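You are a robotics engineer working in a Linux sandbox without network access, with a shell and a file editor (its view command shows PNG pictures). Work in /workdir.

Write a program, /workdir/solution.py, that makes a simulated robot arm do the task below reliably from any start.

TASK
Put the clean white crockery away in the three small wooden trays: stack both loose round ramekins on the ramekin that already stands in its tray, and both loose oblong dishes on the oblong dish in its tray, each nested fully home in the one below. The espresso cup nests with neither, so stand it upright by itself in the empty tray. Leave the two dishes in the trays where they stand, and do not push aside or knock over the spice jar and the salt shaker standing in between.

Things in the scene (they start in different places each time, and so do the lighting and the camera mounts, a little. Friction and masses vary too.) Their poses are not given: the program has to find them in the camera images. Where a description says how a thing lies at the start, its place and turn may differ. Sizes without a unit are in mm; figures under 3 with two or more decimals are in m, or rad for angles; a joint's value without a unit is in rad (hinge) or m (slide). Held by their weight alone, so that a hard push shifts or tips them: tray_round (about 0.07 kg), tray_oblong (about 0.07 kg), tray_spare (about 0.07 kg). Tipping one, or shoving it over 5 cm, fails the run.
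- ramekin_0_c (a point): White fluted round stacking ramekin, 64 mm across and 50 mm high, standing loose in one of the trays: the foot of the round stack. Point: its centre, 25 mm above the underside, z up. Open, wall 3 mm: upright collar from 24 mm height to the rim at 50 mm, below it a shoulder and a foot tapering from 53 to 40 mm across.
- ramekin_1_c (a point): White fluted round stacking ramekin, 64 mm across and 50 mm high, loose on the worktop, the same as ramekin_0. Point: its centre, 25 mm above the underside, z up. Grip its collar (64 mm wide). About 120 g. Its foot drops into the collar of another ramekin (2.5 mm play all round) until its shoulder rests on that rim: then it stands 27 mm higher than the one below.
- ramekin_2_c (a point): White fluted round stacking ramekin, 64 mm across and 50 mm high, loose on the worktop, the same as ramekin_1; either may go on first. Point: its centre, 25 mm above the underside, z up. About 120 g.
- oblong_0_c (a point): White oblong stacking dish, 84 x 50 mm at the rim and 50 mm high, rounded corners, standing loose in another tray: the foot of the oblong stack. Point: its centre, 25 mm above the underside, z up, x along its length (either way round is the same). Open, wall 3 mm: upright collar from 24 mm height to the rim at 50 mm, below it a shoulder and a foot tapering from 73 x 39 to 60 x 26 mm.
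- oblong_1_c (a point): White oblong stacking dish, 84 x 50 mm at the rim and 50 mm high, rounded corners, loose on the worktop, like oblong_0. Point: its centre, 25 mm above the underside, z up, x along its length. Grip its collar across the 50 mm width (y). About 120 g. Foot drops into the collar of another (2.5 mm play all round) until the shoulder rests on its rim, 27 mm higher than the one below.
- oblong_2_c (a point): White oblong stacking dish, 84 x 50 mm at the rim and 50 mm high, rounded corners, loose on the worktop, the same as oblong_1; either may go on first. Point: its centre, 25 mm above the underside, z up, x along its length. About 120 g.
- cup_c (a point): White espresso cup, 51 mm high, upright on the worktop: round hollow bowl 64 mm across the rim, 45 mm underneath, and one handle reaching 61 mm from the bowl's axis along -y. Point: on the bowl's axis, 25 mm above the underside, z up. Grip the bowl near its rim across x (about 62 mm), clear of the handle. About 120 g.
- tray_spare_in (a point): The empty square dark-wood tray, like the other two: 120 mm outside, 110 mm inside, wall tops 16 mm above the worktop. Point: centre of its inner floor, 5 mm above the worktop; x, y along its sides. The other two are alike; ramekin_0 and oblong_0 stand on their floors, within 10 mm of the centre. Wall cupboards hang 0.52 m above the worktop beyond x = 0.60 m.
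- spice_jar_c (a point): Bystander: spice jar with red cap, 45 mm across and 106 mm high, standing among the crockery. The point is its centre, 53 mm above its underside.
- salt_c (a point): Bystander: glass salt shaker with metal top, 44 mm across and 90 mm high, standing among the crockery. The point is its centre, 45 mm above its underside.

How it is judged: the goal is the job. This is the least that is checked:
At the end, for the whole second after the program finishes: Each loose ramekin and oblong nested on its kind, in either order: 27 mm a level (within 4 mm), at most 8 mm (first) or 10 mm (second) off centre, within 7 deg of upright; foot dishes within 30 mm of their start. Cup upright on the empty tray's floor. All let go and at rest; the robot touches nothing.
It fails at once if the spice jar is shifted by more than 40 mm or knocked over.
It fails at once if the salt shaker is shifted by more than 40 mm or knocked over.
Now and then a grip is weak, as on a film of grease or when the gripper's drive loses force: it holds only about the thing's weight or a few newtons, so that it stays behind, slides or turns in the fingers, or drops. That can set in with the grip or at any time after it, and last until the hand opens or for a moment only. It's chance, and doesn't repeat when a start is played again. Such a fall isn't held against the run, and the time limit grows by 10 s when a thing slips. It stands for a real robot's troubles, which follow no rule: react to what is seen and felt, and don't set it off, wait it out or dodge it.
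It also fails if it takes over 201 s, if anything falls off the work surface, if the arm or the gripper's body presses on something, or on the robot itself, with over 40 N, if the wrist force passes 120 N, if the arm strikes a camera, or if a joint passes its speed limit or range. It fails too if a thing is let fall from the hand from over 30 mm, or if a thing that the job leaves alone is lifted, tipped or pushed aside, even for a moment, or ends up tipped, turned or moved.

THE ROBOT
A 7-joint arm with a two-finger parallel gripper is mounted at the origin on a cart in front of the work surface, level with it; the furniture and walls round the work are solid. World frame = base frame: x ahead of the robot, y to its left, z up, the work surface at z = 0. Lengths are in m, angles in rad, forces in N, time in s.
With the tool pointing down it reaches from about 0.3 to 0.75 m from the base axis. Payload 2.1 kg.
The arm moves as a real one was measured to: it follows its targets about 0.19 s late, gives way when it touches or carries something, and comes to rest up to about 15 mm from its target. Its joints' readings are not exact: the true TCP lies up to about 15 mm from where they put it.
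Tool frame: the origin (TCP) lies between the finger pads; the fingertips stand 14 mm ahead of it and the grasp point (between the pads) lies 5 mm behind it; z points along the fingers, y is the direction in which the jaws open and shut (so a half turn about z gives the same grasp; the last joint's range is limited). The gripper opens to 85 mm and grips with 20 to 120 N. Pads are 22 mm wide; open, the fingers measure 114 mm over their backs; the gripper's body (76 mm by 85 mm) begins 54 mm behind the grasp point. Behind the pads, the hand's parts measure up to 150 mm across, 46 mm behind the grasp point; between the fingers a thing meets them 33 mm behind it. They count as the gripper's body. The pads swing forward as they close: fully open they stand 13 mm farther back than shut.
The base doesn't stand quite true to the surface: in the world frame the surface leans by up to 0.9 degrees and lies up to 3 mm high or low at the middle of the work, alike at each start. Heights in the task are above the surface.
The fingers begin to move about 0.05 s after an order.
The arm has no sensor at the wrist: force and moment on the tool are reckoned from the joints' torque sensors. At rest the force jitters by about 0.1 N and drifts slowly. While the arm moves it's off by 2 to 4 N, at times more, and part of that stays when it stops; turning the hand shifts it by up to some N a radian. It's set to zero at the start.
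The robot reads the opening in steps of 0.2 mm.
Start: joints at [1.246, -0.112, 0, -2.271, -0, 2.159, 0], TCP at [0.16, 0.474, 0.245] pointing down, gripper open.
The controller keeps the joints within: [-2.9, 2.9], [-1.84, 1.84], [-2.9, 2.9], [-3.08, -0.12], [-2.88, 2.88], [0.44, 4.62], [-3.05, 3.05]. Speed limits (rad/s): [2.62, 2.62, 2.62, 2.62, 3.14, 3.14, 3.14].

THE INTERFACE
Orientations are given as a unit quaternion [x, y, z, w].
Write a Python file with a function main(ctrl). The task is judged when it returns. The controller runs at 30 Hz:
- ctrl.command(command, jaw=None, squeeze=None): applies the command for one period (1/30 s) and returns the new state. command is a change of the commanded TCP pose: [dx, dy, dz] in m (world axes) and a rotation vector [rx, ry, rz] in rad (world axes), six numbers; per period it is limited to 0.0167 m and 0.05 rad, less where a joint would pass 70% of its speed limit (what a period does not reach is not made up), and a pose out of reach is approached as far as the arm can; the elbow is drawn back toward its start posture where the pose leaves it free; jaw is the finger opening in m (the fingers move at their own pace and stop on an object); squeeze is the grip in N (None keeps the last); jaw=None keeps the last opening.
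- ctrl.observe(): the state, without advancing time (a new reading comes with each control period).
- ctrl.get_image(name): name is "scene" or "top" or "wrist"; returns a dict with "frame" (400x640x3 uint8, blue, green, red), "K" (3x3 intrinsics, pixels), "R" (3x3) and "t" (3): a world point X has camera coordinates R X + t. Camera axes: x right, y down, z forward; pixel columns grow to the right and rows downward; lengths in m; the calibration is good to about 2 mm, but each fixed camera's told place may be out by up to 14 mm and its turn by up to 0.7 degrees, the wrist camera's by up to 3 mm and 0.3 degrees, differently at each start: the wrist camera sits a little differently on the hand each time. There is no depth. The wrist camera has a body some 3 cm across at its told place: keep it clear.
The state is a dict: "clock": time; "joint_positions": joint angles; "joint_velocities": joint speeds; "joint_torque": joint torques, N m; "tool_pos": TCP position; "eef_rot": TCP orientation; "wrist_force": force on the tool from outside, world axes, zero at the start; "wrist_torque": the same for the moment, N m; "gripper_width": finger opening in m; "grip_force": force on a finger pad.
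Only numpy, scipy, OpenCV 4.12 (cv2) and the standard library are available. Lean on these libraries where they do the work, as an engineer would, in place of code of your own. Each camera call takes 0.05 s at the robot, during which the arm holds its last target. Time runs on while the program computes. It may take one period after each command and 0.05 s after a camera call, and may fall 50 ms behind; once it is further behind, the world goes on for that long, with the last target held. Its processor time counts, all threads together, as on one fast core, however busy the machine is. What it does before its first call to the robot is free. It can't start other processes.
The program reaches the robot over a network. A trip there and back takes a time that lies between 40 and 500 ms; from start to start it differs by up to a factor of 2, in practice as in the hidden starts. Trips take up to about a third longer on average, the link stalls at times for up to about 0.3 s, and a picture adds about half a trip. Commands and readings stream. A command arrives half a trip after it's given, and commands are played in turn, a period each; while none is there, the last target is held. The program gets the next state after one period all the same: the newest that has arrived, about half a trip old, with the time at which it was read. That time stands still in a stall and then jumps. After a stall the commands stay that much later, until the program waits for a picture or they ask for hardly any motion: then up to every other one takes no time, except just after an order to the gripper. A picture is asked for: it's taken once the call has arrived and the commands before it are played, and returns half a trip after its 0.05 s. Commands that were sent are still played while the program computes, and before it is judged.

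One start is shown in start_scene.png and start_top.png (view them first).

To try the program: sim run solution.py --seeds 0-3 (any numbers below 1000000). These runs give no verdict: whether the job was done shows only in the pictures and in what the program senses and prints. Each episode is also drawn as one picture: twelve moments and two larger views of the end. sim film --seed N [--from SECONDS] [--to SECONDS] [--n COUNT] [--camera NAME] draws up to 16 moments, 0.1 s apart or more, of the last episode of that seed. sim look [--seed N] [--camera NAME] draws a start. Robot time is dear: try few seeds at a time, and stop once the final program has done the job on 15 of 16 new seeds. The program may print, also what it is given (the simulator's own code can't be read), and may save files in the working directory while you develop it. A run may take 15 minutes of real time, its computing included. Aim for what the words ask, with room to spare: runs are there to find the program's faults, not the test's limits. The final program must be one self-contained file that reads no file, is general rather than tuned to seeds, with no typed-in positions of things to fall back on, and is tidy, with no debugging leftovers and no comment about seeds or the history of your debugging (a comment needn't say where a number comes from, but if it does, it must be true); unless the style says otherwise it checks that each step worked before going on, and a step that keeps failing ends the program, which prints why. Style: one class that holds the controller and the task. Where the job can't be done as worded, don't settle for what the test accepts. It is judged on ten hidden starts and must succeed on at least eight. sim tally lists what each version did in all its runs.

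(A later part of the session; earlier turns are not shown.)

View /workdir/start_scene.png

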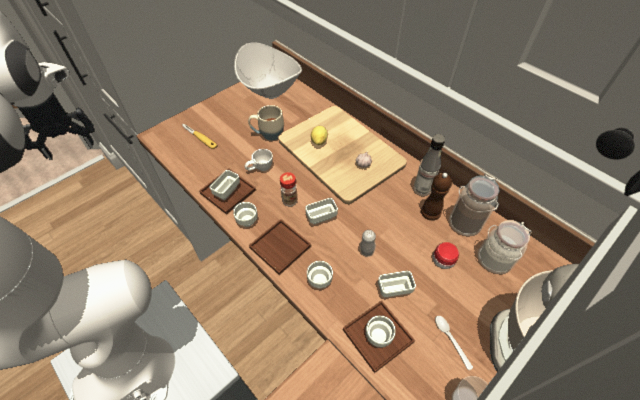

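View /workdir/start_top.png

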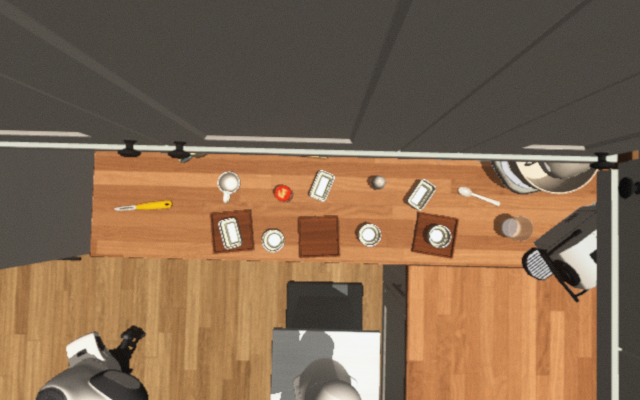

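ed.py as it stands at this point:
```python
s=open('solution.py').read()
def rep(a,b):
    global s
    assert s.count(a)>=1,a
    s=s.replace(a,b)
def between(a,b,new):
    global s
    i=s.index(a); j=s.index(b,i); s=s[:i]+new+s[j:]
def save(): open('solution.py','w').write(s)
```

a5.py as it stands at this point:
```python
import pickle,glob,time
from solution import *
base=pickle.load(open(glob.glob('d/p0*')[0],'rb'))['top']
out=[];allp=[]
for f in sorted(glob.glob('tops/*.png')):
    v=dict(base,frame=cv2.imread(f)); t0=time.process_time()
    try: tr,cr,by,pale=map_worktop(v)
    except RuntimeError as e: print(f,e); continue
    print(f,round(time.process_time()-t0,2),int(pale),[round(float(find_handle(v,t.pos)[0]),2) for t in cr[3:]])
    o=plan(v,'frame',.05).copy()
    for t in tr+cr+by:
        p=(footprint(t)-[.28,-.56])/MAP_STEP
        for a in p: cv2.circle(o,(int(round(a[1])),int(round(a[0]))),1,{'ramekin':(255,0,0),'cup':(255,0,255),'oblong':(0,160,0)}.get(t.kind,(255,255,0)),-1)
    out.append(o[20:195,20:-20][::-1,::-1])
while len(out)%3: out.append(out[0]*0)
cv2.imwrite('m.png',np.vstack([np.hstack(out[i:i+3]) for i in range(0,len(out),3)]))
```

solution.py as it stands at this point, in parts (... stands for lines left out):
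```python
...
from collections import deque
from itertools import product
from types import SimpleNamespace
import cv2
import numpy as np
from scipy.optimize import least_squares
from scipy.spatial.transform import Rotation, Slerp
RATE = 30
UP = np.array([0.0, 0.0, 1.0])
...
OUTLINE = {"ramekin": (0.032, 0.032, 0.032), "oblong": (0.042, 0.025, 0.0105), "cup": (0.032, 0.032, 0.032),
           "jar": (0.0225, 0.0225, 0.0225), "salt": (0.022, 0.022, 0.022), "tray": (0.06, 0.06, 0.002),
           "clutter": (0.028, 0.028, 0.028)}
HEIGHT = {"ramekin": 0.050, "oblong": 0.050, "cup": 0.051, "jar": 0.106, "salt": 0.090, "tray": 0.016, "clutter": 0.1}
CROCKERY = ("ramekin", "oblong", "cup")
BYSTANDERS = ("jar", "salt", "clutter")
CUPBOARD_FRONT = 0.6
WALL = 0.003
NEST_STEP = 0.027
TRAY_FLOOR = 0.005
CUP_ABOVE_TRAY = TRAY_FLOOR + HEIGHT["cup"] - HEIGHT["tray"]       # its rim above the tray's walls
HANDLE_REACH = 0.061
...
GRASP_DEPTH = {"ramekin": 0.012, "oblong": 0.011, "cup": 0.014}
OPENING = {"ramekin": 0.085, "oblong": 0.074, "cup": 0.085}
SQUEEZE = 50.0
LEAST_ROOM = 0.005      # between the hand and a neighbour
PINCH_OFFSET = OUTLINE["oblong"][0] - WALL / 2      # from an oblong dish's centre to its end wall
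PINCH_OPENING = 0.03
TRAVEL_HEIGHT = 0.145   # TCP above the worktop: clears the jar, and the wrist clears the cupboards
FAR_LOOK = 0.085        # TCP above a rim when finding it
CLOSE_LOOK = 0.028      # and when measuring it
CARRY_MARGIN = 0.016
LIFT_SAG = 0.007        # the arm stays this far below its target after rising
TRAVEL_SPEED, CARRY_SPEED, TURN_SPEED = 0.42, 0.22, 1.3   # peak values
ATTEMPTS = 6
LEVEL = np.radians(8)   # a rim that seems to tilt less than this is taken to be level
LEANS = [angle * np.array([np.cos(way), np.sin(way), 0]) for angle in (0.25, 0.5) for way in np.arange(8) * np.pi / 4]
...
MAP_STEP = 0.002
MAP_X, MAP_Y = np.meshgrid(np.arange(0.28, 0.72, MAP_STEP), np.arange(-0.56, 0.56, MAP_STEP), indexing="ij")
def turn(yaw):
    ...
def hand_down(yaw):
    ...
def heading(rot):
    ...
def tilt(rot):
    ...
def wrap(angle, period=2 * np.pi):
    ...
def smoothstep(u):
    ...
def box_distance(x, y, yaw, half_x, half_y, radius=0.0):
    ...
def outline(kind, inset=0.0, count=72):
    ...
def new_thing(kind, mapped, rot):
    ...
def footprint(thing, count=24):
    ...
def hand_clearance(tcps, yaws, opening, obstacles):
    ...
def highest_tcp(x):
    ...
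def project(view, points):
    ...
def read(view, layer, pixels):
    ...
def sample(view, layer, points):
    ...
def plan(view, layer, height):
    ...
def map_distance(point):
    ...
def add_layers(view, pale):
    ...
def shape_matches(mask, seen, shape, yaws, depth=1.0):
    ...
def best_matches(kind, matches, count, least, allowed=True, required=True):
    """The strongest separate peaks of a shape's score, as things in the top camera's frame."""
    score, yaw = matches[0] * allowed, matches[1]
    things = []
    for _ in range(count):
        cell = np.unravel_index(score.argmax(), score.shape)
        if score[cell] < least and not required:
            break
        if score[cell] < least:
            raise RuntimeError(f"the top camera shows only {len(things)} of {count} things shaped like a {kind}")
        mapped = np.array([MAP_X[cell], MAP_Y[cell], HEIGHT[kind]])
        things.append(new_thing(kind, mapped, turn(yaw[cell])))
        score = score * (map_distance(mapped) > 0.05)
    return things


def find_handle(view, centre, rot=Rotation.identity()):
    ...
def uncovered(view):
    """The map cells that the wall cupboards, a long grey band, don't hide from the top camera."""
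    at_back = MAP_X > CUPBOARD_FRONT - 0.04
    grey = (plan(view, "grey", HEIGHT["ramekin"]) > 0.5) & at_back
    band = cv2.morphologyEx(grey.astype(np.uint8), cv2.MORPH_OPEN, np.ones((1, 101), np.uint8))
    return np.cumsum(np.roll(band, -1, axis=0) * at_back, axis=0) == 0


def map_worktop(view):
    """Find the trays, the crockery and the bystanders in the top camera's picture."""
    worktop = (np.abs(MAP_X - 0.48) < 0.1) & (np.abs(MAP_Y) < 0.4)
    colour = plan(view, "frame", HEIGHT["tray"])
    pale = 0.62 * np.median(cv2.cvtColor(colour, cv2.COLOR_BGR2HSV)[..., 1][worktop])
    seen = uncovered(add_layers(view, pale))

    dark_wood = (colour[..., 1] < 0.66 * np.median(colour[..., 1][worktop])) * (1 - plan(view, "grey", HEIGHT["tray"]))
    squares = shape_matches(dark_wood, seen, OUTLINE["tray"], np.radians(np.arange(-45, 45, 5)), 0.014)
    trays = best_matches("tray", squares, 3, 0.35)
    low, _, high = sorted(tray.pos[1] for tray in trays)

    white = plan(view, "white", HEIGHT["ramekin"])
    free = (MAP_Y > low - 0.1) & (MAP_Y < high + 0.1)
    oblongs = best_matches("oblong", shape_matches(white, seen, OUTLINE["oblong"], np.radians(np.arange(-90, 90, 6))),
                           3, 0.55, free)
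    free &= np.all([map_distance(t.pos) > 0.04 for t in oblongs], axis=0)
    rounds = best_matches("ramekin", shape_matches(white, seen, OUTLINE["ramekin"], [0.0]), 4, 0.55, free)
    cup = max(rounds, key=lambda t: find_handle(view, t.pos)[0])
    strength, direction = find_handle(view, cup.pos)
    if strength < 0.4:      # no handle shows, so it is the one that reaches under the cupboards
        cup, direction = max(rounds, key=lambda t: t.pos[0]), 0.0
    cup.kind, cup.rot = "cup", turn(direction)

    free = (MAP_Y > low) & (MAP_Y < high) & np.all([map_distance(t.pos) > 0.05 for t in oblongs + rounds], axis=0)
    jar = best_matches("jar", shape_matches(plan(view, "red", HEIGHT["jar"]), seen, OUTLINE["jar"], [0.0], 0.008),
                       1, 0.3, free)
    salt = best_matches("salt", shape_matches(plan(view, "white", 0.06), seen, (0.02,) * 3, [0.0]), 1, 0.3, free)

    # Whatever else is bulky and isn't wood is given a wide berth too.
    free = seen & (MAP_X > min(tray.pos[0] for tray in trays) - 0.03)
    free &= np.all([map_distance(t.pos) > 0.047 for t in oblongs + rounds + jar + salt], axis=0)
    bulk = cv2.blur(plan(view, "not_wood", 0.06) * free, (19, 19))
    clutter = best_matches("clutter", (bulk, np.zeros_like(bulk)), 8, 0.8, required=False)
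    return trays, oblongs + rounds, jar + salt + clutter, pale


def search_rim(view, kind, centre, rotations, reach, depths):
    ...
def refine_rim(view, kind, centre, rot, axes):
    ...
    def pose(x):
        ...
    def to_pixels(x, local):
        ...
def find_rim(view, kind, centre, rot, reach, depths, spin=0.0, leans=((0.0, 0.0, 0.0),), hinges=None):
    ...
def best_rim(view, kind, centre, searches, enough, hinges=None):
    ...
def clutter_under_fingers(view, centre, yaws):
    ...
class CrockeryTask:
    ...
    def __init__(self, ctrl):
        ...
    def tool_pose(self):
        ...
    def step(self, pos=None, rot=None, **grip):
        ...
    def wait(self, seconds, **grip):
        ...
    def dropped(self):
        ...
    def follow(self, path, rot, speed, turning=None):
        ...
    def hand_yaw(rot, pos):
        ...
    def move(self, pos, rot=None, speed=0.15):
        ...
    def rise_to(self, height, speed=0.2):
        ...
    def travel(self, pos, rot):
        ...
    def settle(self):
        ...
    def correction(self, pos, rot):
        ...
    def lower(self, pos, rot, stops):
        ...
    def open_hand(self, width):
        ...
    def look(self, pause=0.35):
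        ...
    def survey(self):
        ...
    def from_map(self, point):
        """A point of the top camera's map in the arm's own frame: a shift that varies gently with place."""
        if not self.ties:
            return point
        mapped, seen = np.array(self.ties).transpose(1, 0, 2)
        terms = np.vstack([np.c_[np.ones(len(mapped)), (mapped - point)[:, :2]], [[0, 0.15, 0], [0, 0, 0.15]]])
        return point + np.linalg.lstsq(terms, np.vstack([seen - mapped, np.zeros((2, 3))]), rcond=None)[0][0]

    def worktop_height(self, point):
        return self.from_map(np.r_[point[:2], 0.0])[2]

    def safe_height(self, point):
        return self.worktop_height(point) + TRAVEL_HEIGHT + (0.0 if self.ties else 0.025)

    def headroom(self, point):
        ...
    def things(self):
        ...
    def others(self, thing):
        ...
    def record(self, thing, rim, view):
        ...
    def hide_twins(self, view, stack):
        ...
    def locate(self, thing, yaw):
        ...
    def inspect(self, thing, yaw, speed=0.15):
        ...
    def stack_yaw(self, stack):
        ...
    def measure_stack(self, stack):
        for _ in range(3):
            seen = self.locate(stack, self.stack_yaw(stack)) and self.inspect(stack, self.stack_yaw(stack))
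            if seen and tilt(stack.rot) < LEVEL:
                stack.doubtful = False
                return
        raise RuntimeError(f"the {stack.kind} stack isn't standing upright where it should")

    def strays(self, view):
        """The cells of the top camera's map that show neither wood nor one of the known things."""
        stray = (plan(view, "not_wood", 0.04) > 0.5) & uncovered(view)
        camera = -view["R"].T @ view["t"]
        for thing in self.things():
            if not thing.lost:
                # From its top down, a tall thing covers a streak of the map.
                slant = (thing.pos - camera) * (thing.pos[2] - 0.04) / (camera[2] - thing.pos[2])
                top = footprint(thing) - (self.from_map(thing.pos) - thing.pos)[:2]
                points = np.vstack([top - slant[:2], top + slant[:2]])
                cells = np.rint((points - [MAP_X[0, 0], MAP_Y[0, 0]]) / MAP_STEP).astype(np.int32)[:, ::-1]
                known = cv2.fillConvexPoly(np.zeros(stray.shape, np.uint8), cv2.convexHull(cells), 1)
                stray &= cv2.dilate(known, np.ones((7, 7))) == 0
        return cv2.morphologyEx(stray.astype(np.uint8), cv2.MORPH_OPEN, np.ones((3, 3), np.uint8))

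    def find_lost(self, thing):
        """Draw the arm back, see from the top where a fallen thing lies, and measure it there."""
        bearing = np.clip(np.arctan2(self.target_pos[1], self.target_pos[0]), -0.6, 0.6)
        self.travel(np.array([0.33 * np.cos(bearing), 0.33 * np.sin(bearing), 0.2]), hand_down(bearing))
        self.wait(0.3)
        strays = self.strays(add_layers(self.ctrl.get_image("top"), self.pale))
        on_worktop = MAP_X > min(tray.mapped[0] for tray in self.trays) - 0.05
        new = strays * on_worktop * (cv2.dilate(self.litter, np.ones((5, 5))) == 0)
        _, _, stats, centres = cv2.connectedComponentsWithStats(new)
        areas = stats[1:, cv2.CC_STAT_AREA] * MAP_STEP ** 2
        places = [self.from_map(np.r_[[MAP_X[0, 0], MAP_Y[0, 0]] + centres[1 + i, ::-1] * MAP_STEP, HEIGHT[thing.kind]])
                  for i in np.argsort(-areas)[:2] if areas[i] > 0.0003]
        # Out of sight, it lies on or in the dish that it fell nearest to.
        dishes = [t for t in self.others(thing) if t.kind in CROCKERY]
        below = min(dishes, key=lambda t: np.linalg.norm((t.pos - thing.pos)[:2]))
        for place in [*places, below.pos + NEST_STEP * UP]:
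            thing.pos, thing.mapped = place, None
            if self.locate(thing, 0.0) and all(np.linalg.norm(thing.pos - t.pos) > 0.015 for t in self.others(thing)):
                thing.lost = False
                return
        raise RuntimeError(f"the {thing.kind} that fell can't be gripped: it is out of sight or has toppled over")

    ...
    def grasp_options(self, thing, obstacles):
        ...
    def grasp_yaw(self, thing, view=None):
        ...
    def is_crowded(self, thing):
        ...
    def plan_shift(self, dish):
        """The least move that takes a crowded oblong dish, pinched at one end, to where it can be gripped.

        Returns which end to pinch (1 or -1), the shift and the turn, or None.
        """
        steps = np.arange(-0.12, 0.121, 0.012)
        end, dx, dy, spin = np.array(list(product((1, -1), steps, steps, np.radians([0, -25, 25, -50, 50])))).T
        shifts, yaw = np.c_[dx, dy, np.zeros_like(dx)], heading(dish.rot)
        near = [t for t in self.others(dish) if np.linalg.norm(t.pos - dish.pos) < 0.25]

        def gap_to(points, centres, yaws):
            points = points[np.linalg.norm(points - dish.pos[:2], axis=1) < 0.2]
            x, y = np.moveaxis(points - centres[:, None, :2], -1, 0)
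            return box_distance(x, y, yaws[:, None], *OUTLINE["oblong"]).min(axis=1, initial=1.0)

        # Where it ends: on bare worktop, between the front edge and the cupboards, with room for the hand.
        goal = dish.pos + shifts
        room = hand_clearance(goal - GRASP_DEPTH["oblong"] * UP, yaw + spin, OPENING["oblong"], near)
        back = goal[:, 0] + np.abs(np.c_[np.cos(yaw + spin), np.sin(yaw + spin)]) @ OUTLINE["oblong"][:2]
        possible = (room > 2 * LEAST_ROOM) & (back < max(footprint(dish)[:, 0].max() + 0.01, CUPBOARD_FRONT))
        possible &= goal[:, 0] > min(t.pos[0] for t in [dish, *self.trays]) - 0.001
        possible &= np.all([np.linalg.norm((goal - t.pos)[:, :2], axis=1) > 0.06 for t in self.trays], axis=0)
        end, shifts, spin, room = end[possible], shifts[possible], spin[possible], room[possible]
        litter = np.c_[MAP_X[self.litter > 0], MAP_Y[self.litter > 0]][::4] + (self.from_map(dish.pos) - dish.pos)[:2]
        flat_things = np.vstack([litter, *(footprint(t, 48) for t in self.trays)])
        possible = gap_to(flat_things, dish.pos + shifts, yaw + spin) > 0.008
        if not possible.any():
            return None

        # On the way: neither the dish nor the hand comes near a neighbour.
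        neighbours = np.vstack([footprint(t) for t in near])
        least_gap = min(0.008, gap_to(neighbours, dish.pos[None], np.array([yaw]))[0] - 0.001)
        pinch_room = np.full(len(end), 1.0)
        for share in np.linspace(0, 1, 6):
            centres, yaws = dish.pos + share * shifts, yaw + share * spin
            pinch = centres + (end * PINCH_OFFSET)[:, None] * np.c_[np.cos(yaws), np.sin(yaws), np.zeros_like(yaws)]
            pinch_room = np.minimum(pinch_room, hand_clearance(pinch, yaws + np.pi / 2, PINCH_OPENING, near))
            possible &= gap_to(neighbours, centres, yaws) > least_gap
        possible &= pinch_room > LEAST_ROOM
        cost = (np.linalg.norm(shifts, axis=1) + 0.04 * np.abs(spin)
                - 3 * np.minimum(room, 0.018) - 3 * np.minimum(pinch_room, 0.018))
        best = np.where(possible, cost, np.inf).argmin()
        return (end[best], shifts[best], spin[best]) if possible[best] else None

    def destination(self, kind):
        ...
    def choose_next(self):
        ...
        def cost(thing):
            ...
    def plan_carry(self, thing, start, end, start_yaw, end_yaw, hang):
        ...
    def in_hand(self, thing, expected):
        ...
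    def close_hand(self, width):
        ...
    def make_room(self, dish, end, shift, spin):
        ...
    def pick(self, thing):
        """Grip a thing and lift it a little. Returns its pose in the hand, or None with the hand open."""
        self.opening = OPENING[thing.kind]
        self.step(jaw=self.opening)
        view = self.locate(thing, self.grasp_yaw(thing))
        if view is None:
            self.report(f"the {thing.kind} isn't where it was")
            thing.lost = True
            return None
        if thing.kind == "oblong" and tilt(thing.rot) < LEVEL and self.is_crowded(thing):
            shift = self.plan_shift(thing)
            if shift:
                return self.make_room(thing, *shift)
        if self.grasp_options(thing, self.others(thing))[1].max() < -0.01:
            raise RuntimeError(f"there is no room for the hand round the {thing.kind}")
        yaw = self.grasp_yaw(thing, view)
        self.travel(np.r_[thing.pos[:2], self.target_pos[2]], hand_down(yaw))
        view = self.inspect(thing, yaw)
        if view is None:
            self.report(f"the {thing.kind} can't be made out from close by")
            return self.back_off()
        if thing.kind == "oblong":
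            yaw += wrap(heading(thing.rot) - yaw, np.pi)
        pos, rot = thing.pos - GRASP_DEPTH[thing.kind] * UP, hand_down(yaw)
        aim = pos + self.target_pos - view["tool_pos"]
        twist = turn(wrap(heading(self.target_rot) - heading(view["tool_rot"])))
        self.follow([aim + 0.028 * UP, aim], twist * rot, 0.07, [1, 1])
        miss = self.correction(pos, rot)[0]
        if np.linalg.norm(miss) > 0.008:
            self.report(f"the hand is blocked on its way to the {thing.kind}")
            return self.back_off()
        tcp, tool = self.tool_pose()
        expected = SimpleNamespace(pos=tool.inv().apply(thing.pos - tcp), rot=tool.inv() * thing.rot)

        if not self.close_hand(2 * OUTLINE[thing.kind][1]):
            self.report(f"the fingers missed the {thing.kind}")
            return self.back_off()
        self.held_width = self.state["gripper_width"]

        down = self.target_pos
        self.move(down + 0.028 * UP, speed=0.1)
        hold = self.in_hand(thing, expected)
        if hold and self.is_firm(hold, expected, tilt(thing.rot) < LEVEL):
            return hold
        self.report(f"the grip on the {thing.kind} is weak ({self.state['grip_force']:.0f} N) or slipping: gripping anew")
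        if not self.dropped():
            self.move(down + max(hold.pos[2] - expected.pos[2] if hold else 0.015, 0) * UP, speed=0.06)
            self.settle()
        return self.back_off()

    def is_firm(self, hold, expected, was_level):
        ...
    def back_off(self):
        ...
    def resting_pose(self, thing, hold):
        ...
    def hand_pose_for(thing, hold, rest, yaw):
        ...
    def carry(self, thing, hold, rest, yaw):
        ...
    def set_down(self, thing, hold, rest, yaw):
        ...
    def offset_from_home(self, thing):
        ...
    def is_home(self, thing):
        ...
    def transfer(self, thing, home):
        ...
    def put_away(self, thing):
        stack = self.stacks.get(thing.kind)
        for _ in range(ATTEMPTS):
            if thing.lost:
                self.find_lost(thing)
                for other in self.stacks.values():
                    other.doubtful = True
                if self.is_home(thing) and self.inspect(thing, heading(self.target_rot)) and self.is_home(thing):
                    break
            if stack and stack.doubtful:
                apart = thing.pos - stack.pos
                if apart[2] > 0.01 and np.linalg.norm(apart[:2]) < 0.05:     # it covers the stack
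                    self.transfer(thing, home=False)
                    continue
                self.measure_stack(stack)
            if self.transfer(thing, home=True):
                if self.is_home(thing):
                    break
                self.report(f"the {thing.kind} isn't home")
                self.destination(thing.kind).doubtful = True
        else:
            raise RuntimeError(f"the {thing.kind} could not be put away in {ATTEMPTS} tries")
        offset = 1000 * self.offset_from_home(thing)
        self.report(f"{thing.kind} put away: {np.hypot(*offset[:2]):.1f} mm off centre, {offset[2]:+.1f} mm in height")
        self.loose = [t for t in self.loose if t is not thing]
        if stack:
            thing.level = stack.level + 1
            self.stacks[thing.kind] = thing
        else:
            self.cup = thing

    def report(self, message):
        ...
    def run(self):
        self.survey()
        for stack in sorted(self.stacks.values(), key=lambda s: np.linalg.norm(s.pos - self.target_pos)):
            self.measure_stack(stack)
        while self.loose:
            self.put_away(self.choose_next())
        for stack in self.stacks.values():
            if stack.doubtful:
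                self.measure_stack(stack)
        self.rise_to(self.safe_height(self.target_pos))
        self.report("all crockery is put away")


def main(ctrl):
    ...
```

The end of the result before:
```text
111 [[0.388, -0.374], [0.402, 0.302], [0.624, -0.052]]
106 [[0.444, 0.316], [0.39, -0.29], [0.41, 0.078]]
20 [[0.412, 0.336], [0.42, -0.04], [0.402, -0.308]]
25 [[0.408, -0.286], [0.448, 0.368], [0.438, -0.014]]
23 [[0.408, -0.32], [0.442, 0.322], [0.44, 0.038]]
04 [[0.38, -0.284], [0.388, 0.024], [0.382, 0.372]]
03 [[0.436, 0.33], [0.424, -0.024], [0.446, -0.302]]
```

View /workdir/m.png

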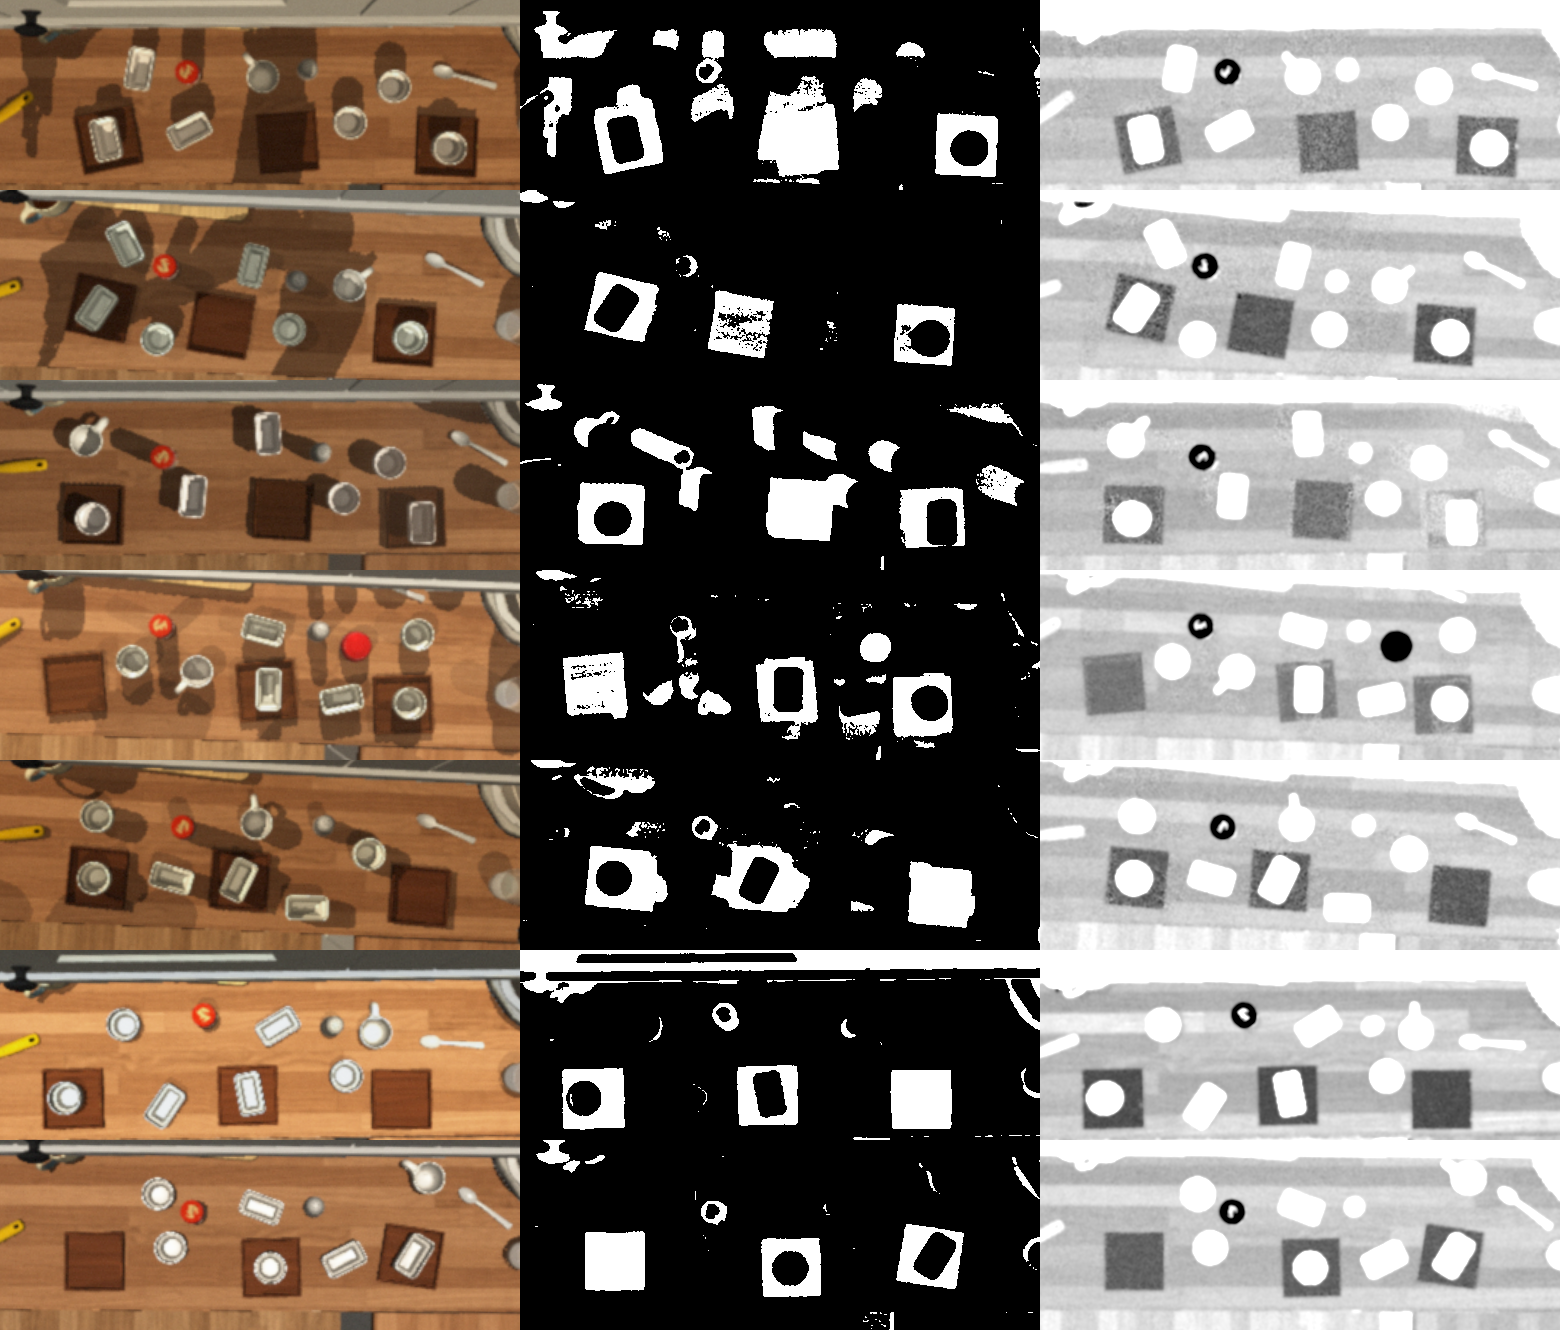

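```bash
cd /workdir; cp solution.py v1_solution.py; cat > b2.py <<'E'
import pickle,glob
from solution import *
base=pickle.load(open(glob.glob('d/p0*')[0],'rb'))['top']
def tint(fr):
    b,g,r=cv2.split(cv2.GaussianBlur(fr.astype('f'),(0,0),.8)); return (g-b)/np.maximum(r-b,1)
g=lambda a:cv2.cvtColor(np.clip(a,0,255).astype('u1'),8)
wt=(np.abs(MAP_X-.48)<.1)&(np.abs(MAP_Y)<.4)
rows=[]
for s in ('111','106','20','25','23'):
    v=dict(base,frame=cv2.imread(f'tops/{s}.png')); v['h']=tint(v['frame']); h=plan(v,'h',.016); m=np.median(h[wt])
    print(s,m,np.percentile(h[wt],[5,10,25,75]))
    rows.append(np.hstack([a[10:200,20:-20][::-1,::-1] for a in (plan(v,'frame',.016),g(h/m*200),g((h<.83*m)*255))]))
for f in ('222907318','222897381','220826415','224452990'):
    log,ims,calls,pale=pickle.load(open(f'd/r{f}.pkl','rb')); t=ims[1][1]; t['h']=tint(t['frame']); m=np.median(plan(t,'h',.016)[wt])
    v=ims[2][1]; v['h']=tint(v['frame']); h=plan(v,'h',.016); print(f,m,np.median(v['h'][130:250]))
    rows.append(np.hstack([a[10:200,20:-20][::-1,::-1] for a in (plan(v,'frame',.016),g(h/m*200),g((h<.83*m)*255))]))
cv2.imwrite('m.png',np.vstack(rows))
E
python3 b2.py
```

View /workdir/m.png

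```text
111 0.427747 [0.36124258 0.37941411 0.41301782 0.44480002]
106 0.43192357 [0.34466877 0.35733414 0.41477565 0.44955359]
20 0.43304113 [0.37252412 0.38705392 0.41724916 0.44643643]
25 0.43139458 [0.36088253 0.36963096 0.4102859  0.45429774]
23 0.42301604 [0.32877918 0.34071534 0.40462292 0.44055589]
222907318 0.4302243 0.41325217
222897381 0.42557973 0.41510314
220826415 0.4285705 0.4085774
224452990 0.43347836 0.39957374
```

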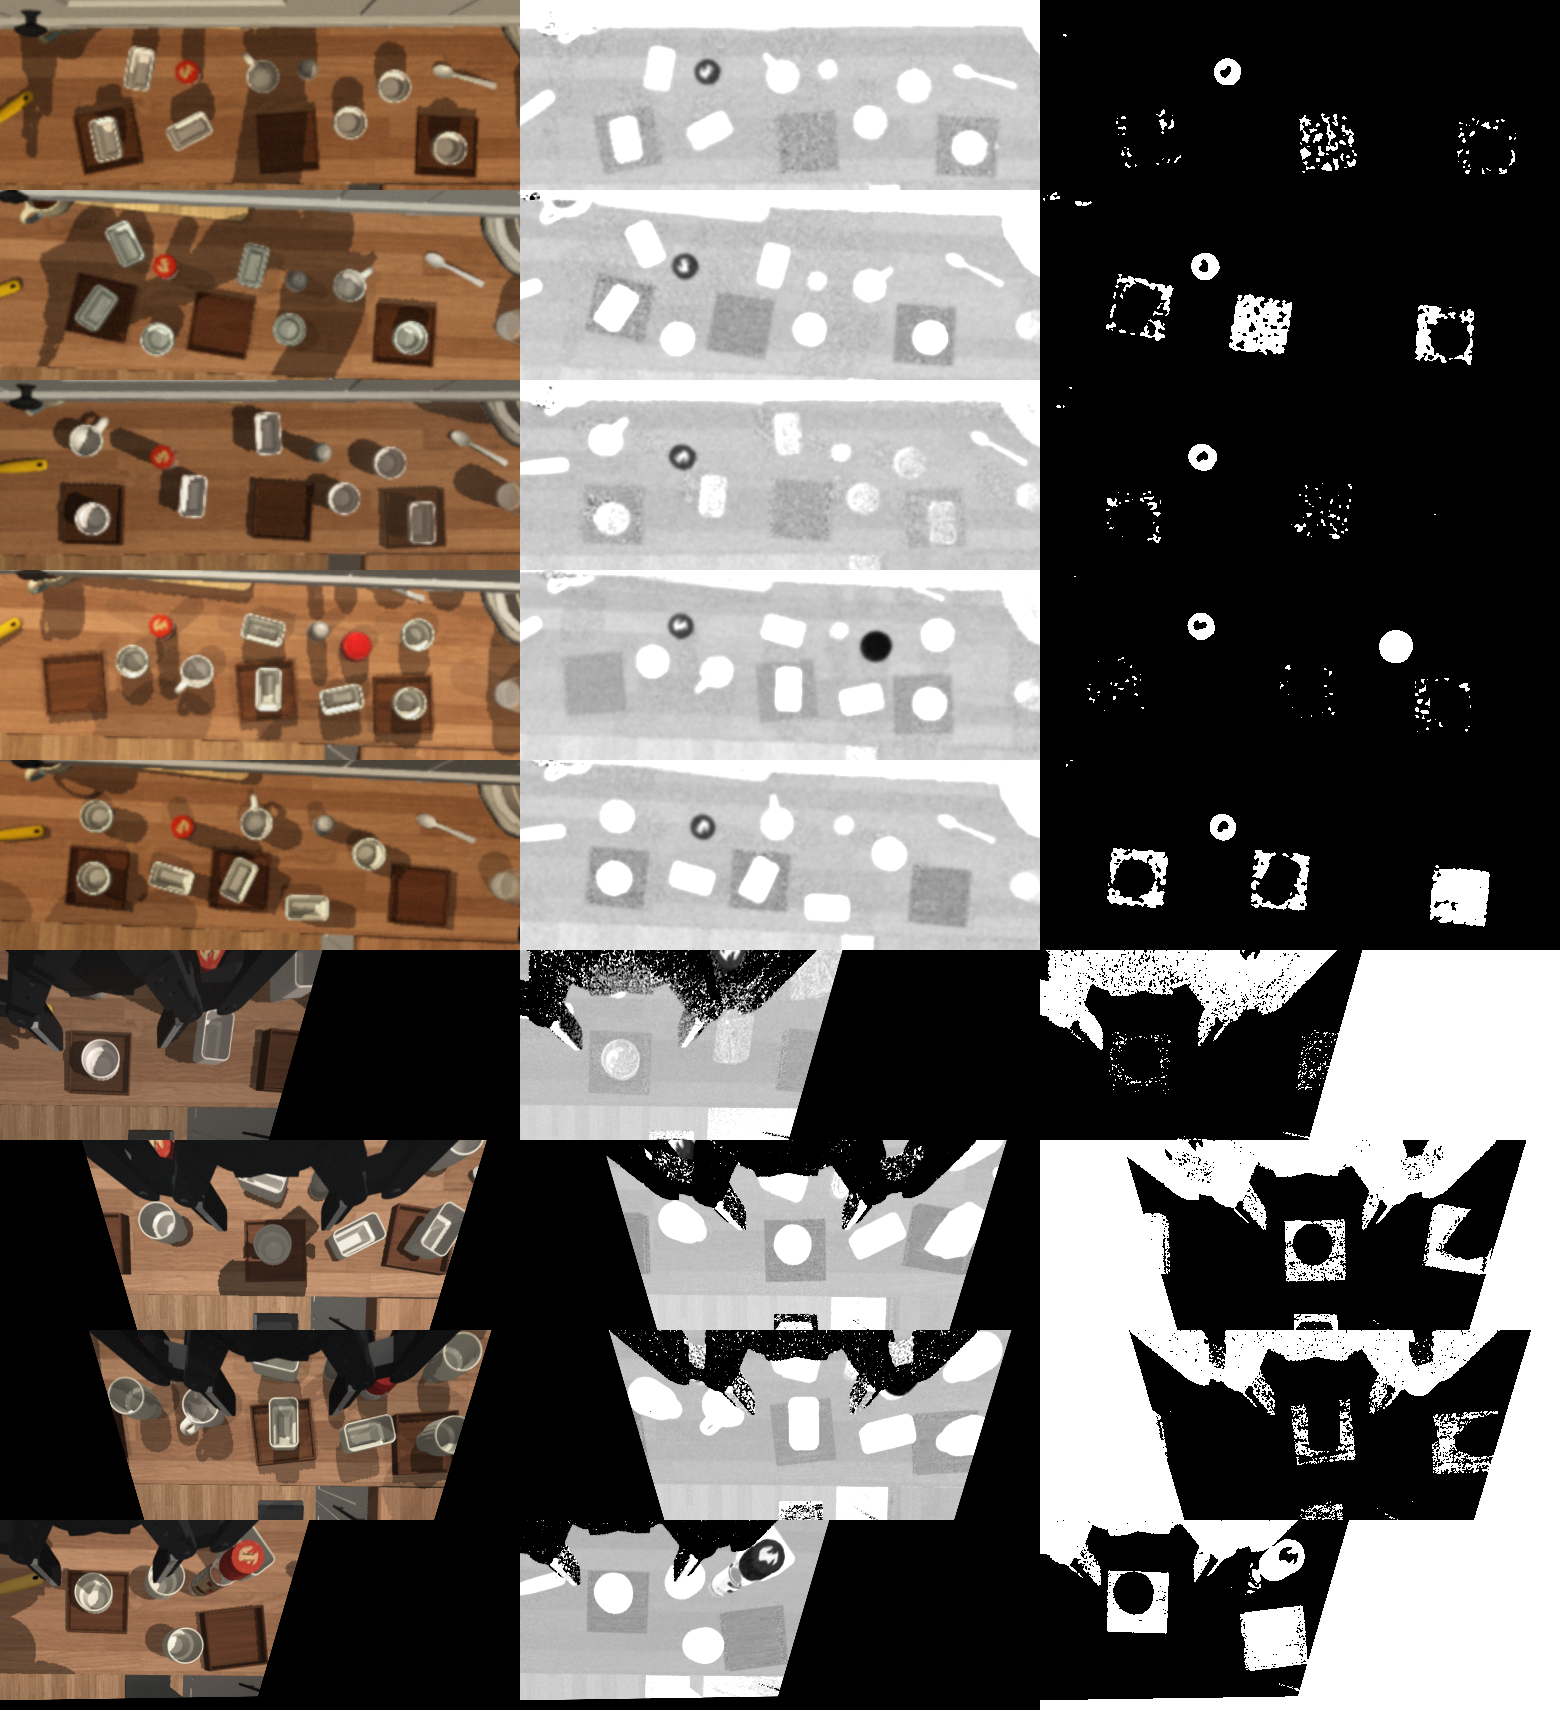

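```bash
cd /workdir; python3 - <<'E'
from ed import *
rep('''def map_worktop(view):''','''def tray_matches(view, height, nearby, seen):
    """Shape scores for trays. Their wood is redder than the worktop `nearby`: unlike darkness, shadows can't fake that."""
    blue, green, red = cv2.split(cv2.GaussianBlur(plan(view, "frame", height).astype(np.float32), (0, 0), 1.0))
    wood = (red - blue > 6) & (plan(view, "grey", height) < 0.5)
    if not (wood & nearby).any():
        raise RuntimeError("a camera shows no worktop where it should")
    yellowness = (green - blue) / np.maximum(red - blue, 1)
    redder = np.clip((0.97 - yellowness / np.median(yellowness[wood & nearby])) / 0.08, 0, 1)
    darker = green < 0.9 * np.percentile(green[wood & nearby], 75)
    return shape_matches(redder * darker, seen & wood, OUTLINE["tray"], np.radians(np.arange(-45, 45, 5)), 0.014)


def map_worktop(view):''')
between('''    colour = plan(view, "frame", HEIGHT["tray"])''','''    low, _, high''','''    pale = 0.62 * np.median(cv2.cvtColor(plan(view, "frame", 0.0), cv2.COLOR_BGR2HSV)[..., 1][worktop])
    seen = uncovered(add_layers(view, pale))
    trays = best_matches("tray", tray_matches(view, HEIGHT["tray"], worktop, seen), 3, 0.3)
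''')
rep('f"the top camera shows only {len(things)} of {count} things shaped like a {kind}"','f"the picture shows only {len(things)} of {count} things shaped like a {kind}"')
rep('''as things in the top camera's frame."""''','''as things placed on the map."""''')
rep('''    def strays(self, view):''','''    def measure_spare_tray(self):
        """See from close by that the spare tray is where the map has it, and take its place from there."""
        tray = self.spare_tray
        pos = tray.pos + [0.02, 0.0, 0.0]      # so that the fingers hide none of it
        for _ in range(3):
            self.travel(np.r_[pos[:2], self.safe_height(pos)], hand_down(0.0))
            distance = map_distance(tray.pos)
            matches = tray_matches(self.look(), tray.pos[2], distance < 0.13, distance < 0.13)
            for seen in best_matches("tray", matches, 1, 0.35, distance < 0.04, required=False):
                tray.pos, tray.rot = np.r_[seen.pos[:2], tray.pos[2]], seen.rot
                tray.mapped, tray.doubtful = None, False
                return
        raise RuntimeError("the empty tray isn't where the top camera showed it")

    def strays(self, view):''')
rep('''on_worktop = MAP_X > min(tray.mapped[0] for tray in self.trays) - 0.05''','''on_worktop = MAP_X > min(2 * tray.pos[0] - self.from_map(tray.pos)[0] for tray in self.trays) - 0.05''')
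rep('2 * tray.pos[0] - self.from_map(tray.pos)[0] for','(tray.pos - self.map_error(tray.pos))[0] for')
rep('(self.from_map(thing.pos) - thing.pos)[:2]','self.map_error(thing.pos)[:2]')
rep('(self.from_map(dish.pos) - dish.pos)[:2]','self.map_error(dish.pos)[:2]')
rep('''    def worktop_height(self, point):''','''    def map_error(self, point):
        return self.from_map(point) - point

    def worktop_height(self, point):''')
rep('''                for other in self.stacks.values():
                    other.doubtful = True''','''                for other in [*self.stacks.values(), self.spare_tray]:
                    other.doubtful = True''')
rep('''                self.measure_stack(stack)
            if self.transfer(thing, home=True):''','''                self.measure_stack(stack)
            if thing.kind == "cup" and (self.spare_tray.mapped is not None or self.spare_tray.doubtful):
                self.measure_spare_tray()
            if self.transfer(thing, home=True):''')
rep('''            self.report(f"the grip on the''','x') if False else None
rep('''        self.report(f"the grip on the {thing.kind} is weak ({self.state['grip_force']:.0f} N) or slipping: gripping anew")''','''        self.report(f"the {thing.kind} isn't held firmly (grip {self.state['grip_force']:.0f} N): gripping anew")''')
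rep('''    """Shape scores for trays. Their wood is redder than the worktop `nearby`: unlike darkness, shadows can't fake that."""''','''    """Shape scores for trays. Their wood is redder than the worktop `nearby`, which a shadow isn't."""''')
save()
E
awk 'length>120{print NR": "length}' solution.py
cat > b3.py <<'E'
import pickle,glob
import solution as S, v1_solution as V
from solution import *
base=pickle.load(open(glob.glob('d/p0*')[0],'rb'))['top']
wt=(np.abs(MAP_X-.48)<.1)&(np.abs(MAP_Y)<.4)
def peaks(sc,n):
    o=[]
    for _ in range(n):
        c=np.unravel_index(sc.argmax(),sc.shape); o.append(float(sc[c])); sc=sc*(map_distance([MAP_X[c],MAP_Y[c]])>.05)
    return o
R=[]
for f in sorted(glob.glob('tops/*.png')):
    v=dict(base,frame=cv2.imread(f)); tr,cr,by,pale=map_worktop(v)
    p=peaks(tray_matches(v,.016,wt,uncovered(v))[0],4); R.append(p[2:])
    old=V.map_worktop(dict(base,frame=cv2.imread(f)))[0]
    d=max(min(np.linalg.norm(t.pos-o.pos) for o in old) for t in tr)
    if p[2]<.65 or p[3]>.3 or d>.005: print(f,np.round(p,2),round(d*1e3))
R=np.array(R); print(len(R),'weakest tray',R[:,0].min(),'strongest false',R[:,1].max())
# wrist: far views of trays, and of bare worktop
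A=[];B=[]
for f in sorted(glob.glob('d/r*.pkl')):
    log,ims,calls,pale=pickle.load(open(f,'rb'))
    c=[c for c in calls if c[0]==2 and c[3]]
    if not c: continue
    v=add_layers(dict(ims[2][1]),pale); p=c[0][3][0]-.039*UP; d=map_distance(p)
    sc=tray_matches(v,p[2],d<.13,d<.13)[0]; A.append(round(float((sc*(d<.04)).max()),2))
    c=[c for c in calls if c[3] and c[0]>5 and ims[c[0]][2]['tool_pos'][2]>.14 and ims[c[0]][2]['tool_pos'][0]>.54 and ims[c[0]][2]['gripper_width']>.07]
    for c in c[:1]:
        v=add_layers(dict(ims[c[0]][1]),pale); p=c[3][0]-.034*UP; d=map_distance(p)
        B.append(round(float((tray_matches(v,p[2],d<.13,d<.13)[0]*(d<.04)).max()),2))
print('wrist tray',A,'\nwrist none',B)
E
python3 b3.py
```

```text
tops/01.png [0.97 0.89 0.89 0.32] 3
tops/02.png [0.89 0.89 0.89 0.35] 2
tops/03.png [0.97 0.95 0.91 0.35] 0
tops/04.png [0.96 0.95 0.95 0.36] 0
tops/05.png [0.9  0.9  0.87 0.37] 3
tops/10.png [0.94 0.91 0.84 0.36] 3
tops/100.png [0.95 0.93 0.89 0.32] 2
tops/101.png [0.98 0.96 0.89 0.35] 2
tops/102.png [0.95 0.92 0.88 0.39] 3
tops/103.png [0.96 0.93 0.93 0.34] 0
tops/104.png [0.96 0.95 0.93 0.34] 0
tops/105.png [0.95 0.89 0.89 0.32] 0
tops/106.png [0.92 0.88 0.8  0.33] 2
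tops/107.png [0.97 0.94 0.94 0.32] 2
tops/108.png [0.97 0.96 0.93 0.33] 2
tops/109.png [0.97 0.95 0.91 0.37] 2
tops/11.png [0.9  0.85 0.84 0.39] 4
tops/110.png [0.89 0.89 0.87 0.32] 4
tops/111.png [0.82 0.8  0.76 0.31] 228
tops/12.png [0.93 0.85 0.81 0.3 ] 2
tops/13.png [0.97 0.93 0.93 0.38] 2
tops/14.png [0.83 0.82 0.8  0.33] 0
tops/15.png [0.98 0.93 0.93 0.38] 2
tops/16.png [0.98 0.95 0.91 0.33] 2
tops/17.png [0.94 0.93 0.85 0.39] 2
tops/18.png [0.91 0.88 0.86 0.34] 2
tops/19.png [0.96 0.92 0.87 0.38] 2
tops/20.png [0.7  0.67 0.37 0.29] 4
tops/21.png [0.95 0.91 0.89 0.38] 2
tops/22.png [0.92 0.92 0.91 0.32] 0
tops/23.png [0.87 0.86 0.81 0.32] 3
tops/24.png [0.97 0.97 0.96 0.37] 2
tops/25.png [0.86 0.82 0.76 0.35] 4
tops/26.png [0.93 0.9  0.87 0.4 ] 0
tops/27.png [0.94 0.94 0.85 0.33] 2
tops/28.png [0.95 0.93 0.9  0.38] 2
tops/29.png [0.93 0.92 0.92 0.37] 0
tops/30.png [0.95 0.93 0.93 0.36] 4
tops/31.png [0.93 0.91 0.89 0.37] 3
tops/32.png [0.93 0.9  0.87 0.35] 3
tops/33.png [0.91 0.9  0.87 0.33] 4
tops/34.png [0.97 0.93 0.91 0.35] 2
tops/35.png [0.88 0.88 0.86 0.35] 2
tops/36.png [0.97 0.97 0.96 0.34] 3
tops/37.png [0.91 0.9  0.85 0.34] 0
tops/38.png [0.97 0.95 0.93 0.32] 2
tops/39.png [0.95 0.95 0.94 0.36] 2
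tops/40.png [0.93 0.91 0.91 0.34] 2
tops/41.png [0.78 0.77 0.59 0.29] 2
tops/42.png [0.97 0.94 0.93 0.39] 0
tops/43.png [0.95 0.91 0.9  0.34] 2
tops/44.png [0.95 0.94 0.93 0.39] 4
tops/45.png [0.96 0.94 0.93 0.35] 6
tops/46.png [0.92 0.92 0.92 0.38] 2
tops/47.png [0.92 0.86 0.84 0.35] 2
tops/48.png [0.94 0.93 0.9  0.36] 3
tops/49.png [0.96 0.96 0.94 0.35] 2
tops/50.png [0.92 0.9  0.86 0.34] 2
tops/51.png [0.95 0.94 0.9  0.33] 0
tops/52.png [0.85 0.79 0.75 0.34] 2
tops/53.png [0.93 0.92 0.88 0.31] 3
tops/54.png [0.91 0.89 0.85 0.36] 2
tops/55.png [0.92 0.88 0.84 0.36] 0
tops/56.png [0.97 0.93 0.91 0.36] 4
tops/57.png [0.99 0.97 0.95 0.33] 0
tops/58.png [0.8 0.8 0.8 0.3] 3
tops/59.png [0.94 0.9  0.88 0.34] 0
tops/60.png [0.94 0.93 0.9  0.35] 4
tops/61.png [0.97 0.96 0.94 0.34] 0
tops/62.png [0.96 0.95 0.94 0.33] 2
tops/63.png [0.95 0.94 0.88 0.34] 2
tops/64.png [0.97 0.93 0.92 0.34] 0
tops/65.png [0.94 0.89 0.87 0.34] 2
tops/66.png [0.98 0.96 0.92 0.34] 2
tops/67.png [0.93 0.87 0.87 0.32] 3
tops/68.png [0.89 0.86 0.82 0.33] 2
tops/69.png [0.9  0.84 0.81 0.34] 2
tops/70.png [0.88 0.82 0.79 0.3 ] 2
tops/71.png [0.95 0.87 0.74 0.3 ] 3
tops/72.png [0.9  0.9  0.88 0.37] 2
tops/73.png [0.93 0.9  0.89 0.36] 2
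tops/74.png [0.92 0.89 0.88 0.4 ] 3
tops/75.png [0.93 0.89 0.86 0.31] 3
tops/76.png [0.95 0.94 0.93 0.36] 2
tops/77.png [0.9  0.87 0.87 0.34] 4
tops/78.png [0.9  0.88 0.85 0.36] 2
tops/79.png [0.93 0.66 0.51 0.31] 2
tops/80.png [0.97 0.96 0.93 0.38] 2
tops/81.png [0.91 0.87 0.87 0.31] 3
tops/82.png [0.93 0.9  0.88 0.32] 2
tops/83.png [0.97 0.96 0.94 0.35] 2
tops/84.png [0.97 0.92 0.87 0.33] 3
tops/85.png [0.94 0.9  0.86 0.33] 2
tops/86.png [0.92 0.87 0.87 0.32] 3
tops/87.png [0.93 0.84 0.77 0.38] 6
tops/88.png [0.98 0.96 0.91 0.33] 0
tops/89.png [0.9  0.89 0.85 0.35] 2
98 weakest tray 0.3708026111125946 strongest false 0.40235790610313416
wrist tray [0.95, 0.94, 0.94, 0.87, 0.96, 0.96, 0.97, 0.87, 0.96, 0.36, 0.98, 0.64, 0.84, 0.84, 0.92, 0.83, 0.91, 0.95, 0.7, 0.96, 0.79, 0.95, 0.78, 0.96] 
wrist none [0.01, 0.23, 0.26, 0.06, 0.06, 0.18, 0.22, 0.08, 0.27, 0.11, 0.09, 0.09, 0.07, 0.09, 0.01, 0.27, 0.1, 0.02, 0.27, 0.02]
```

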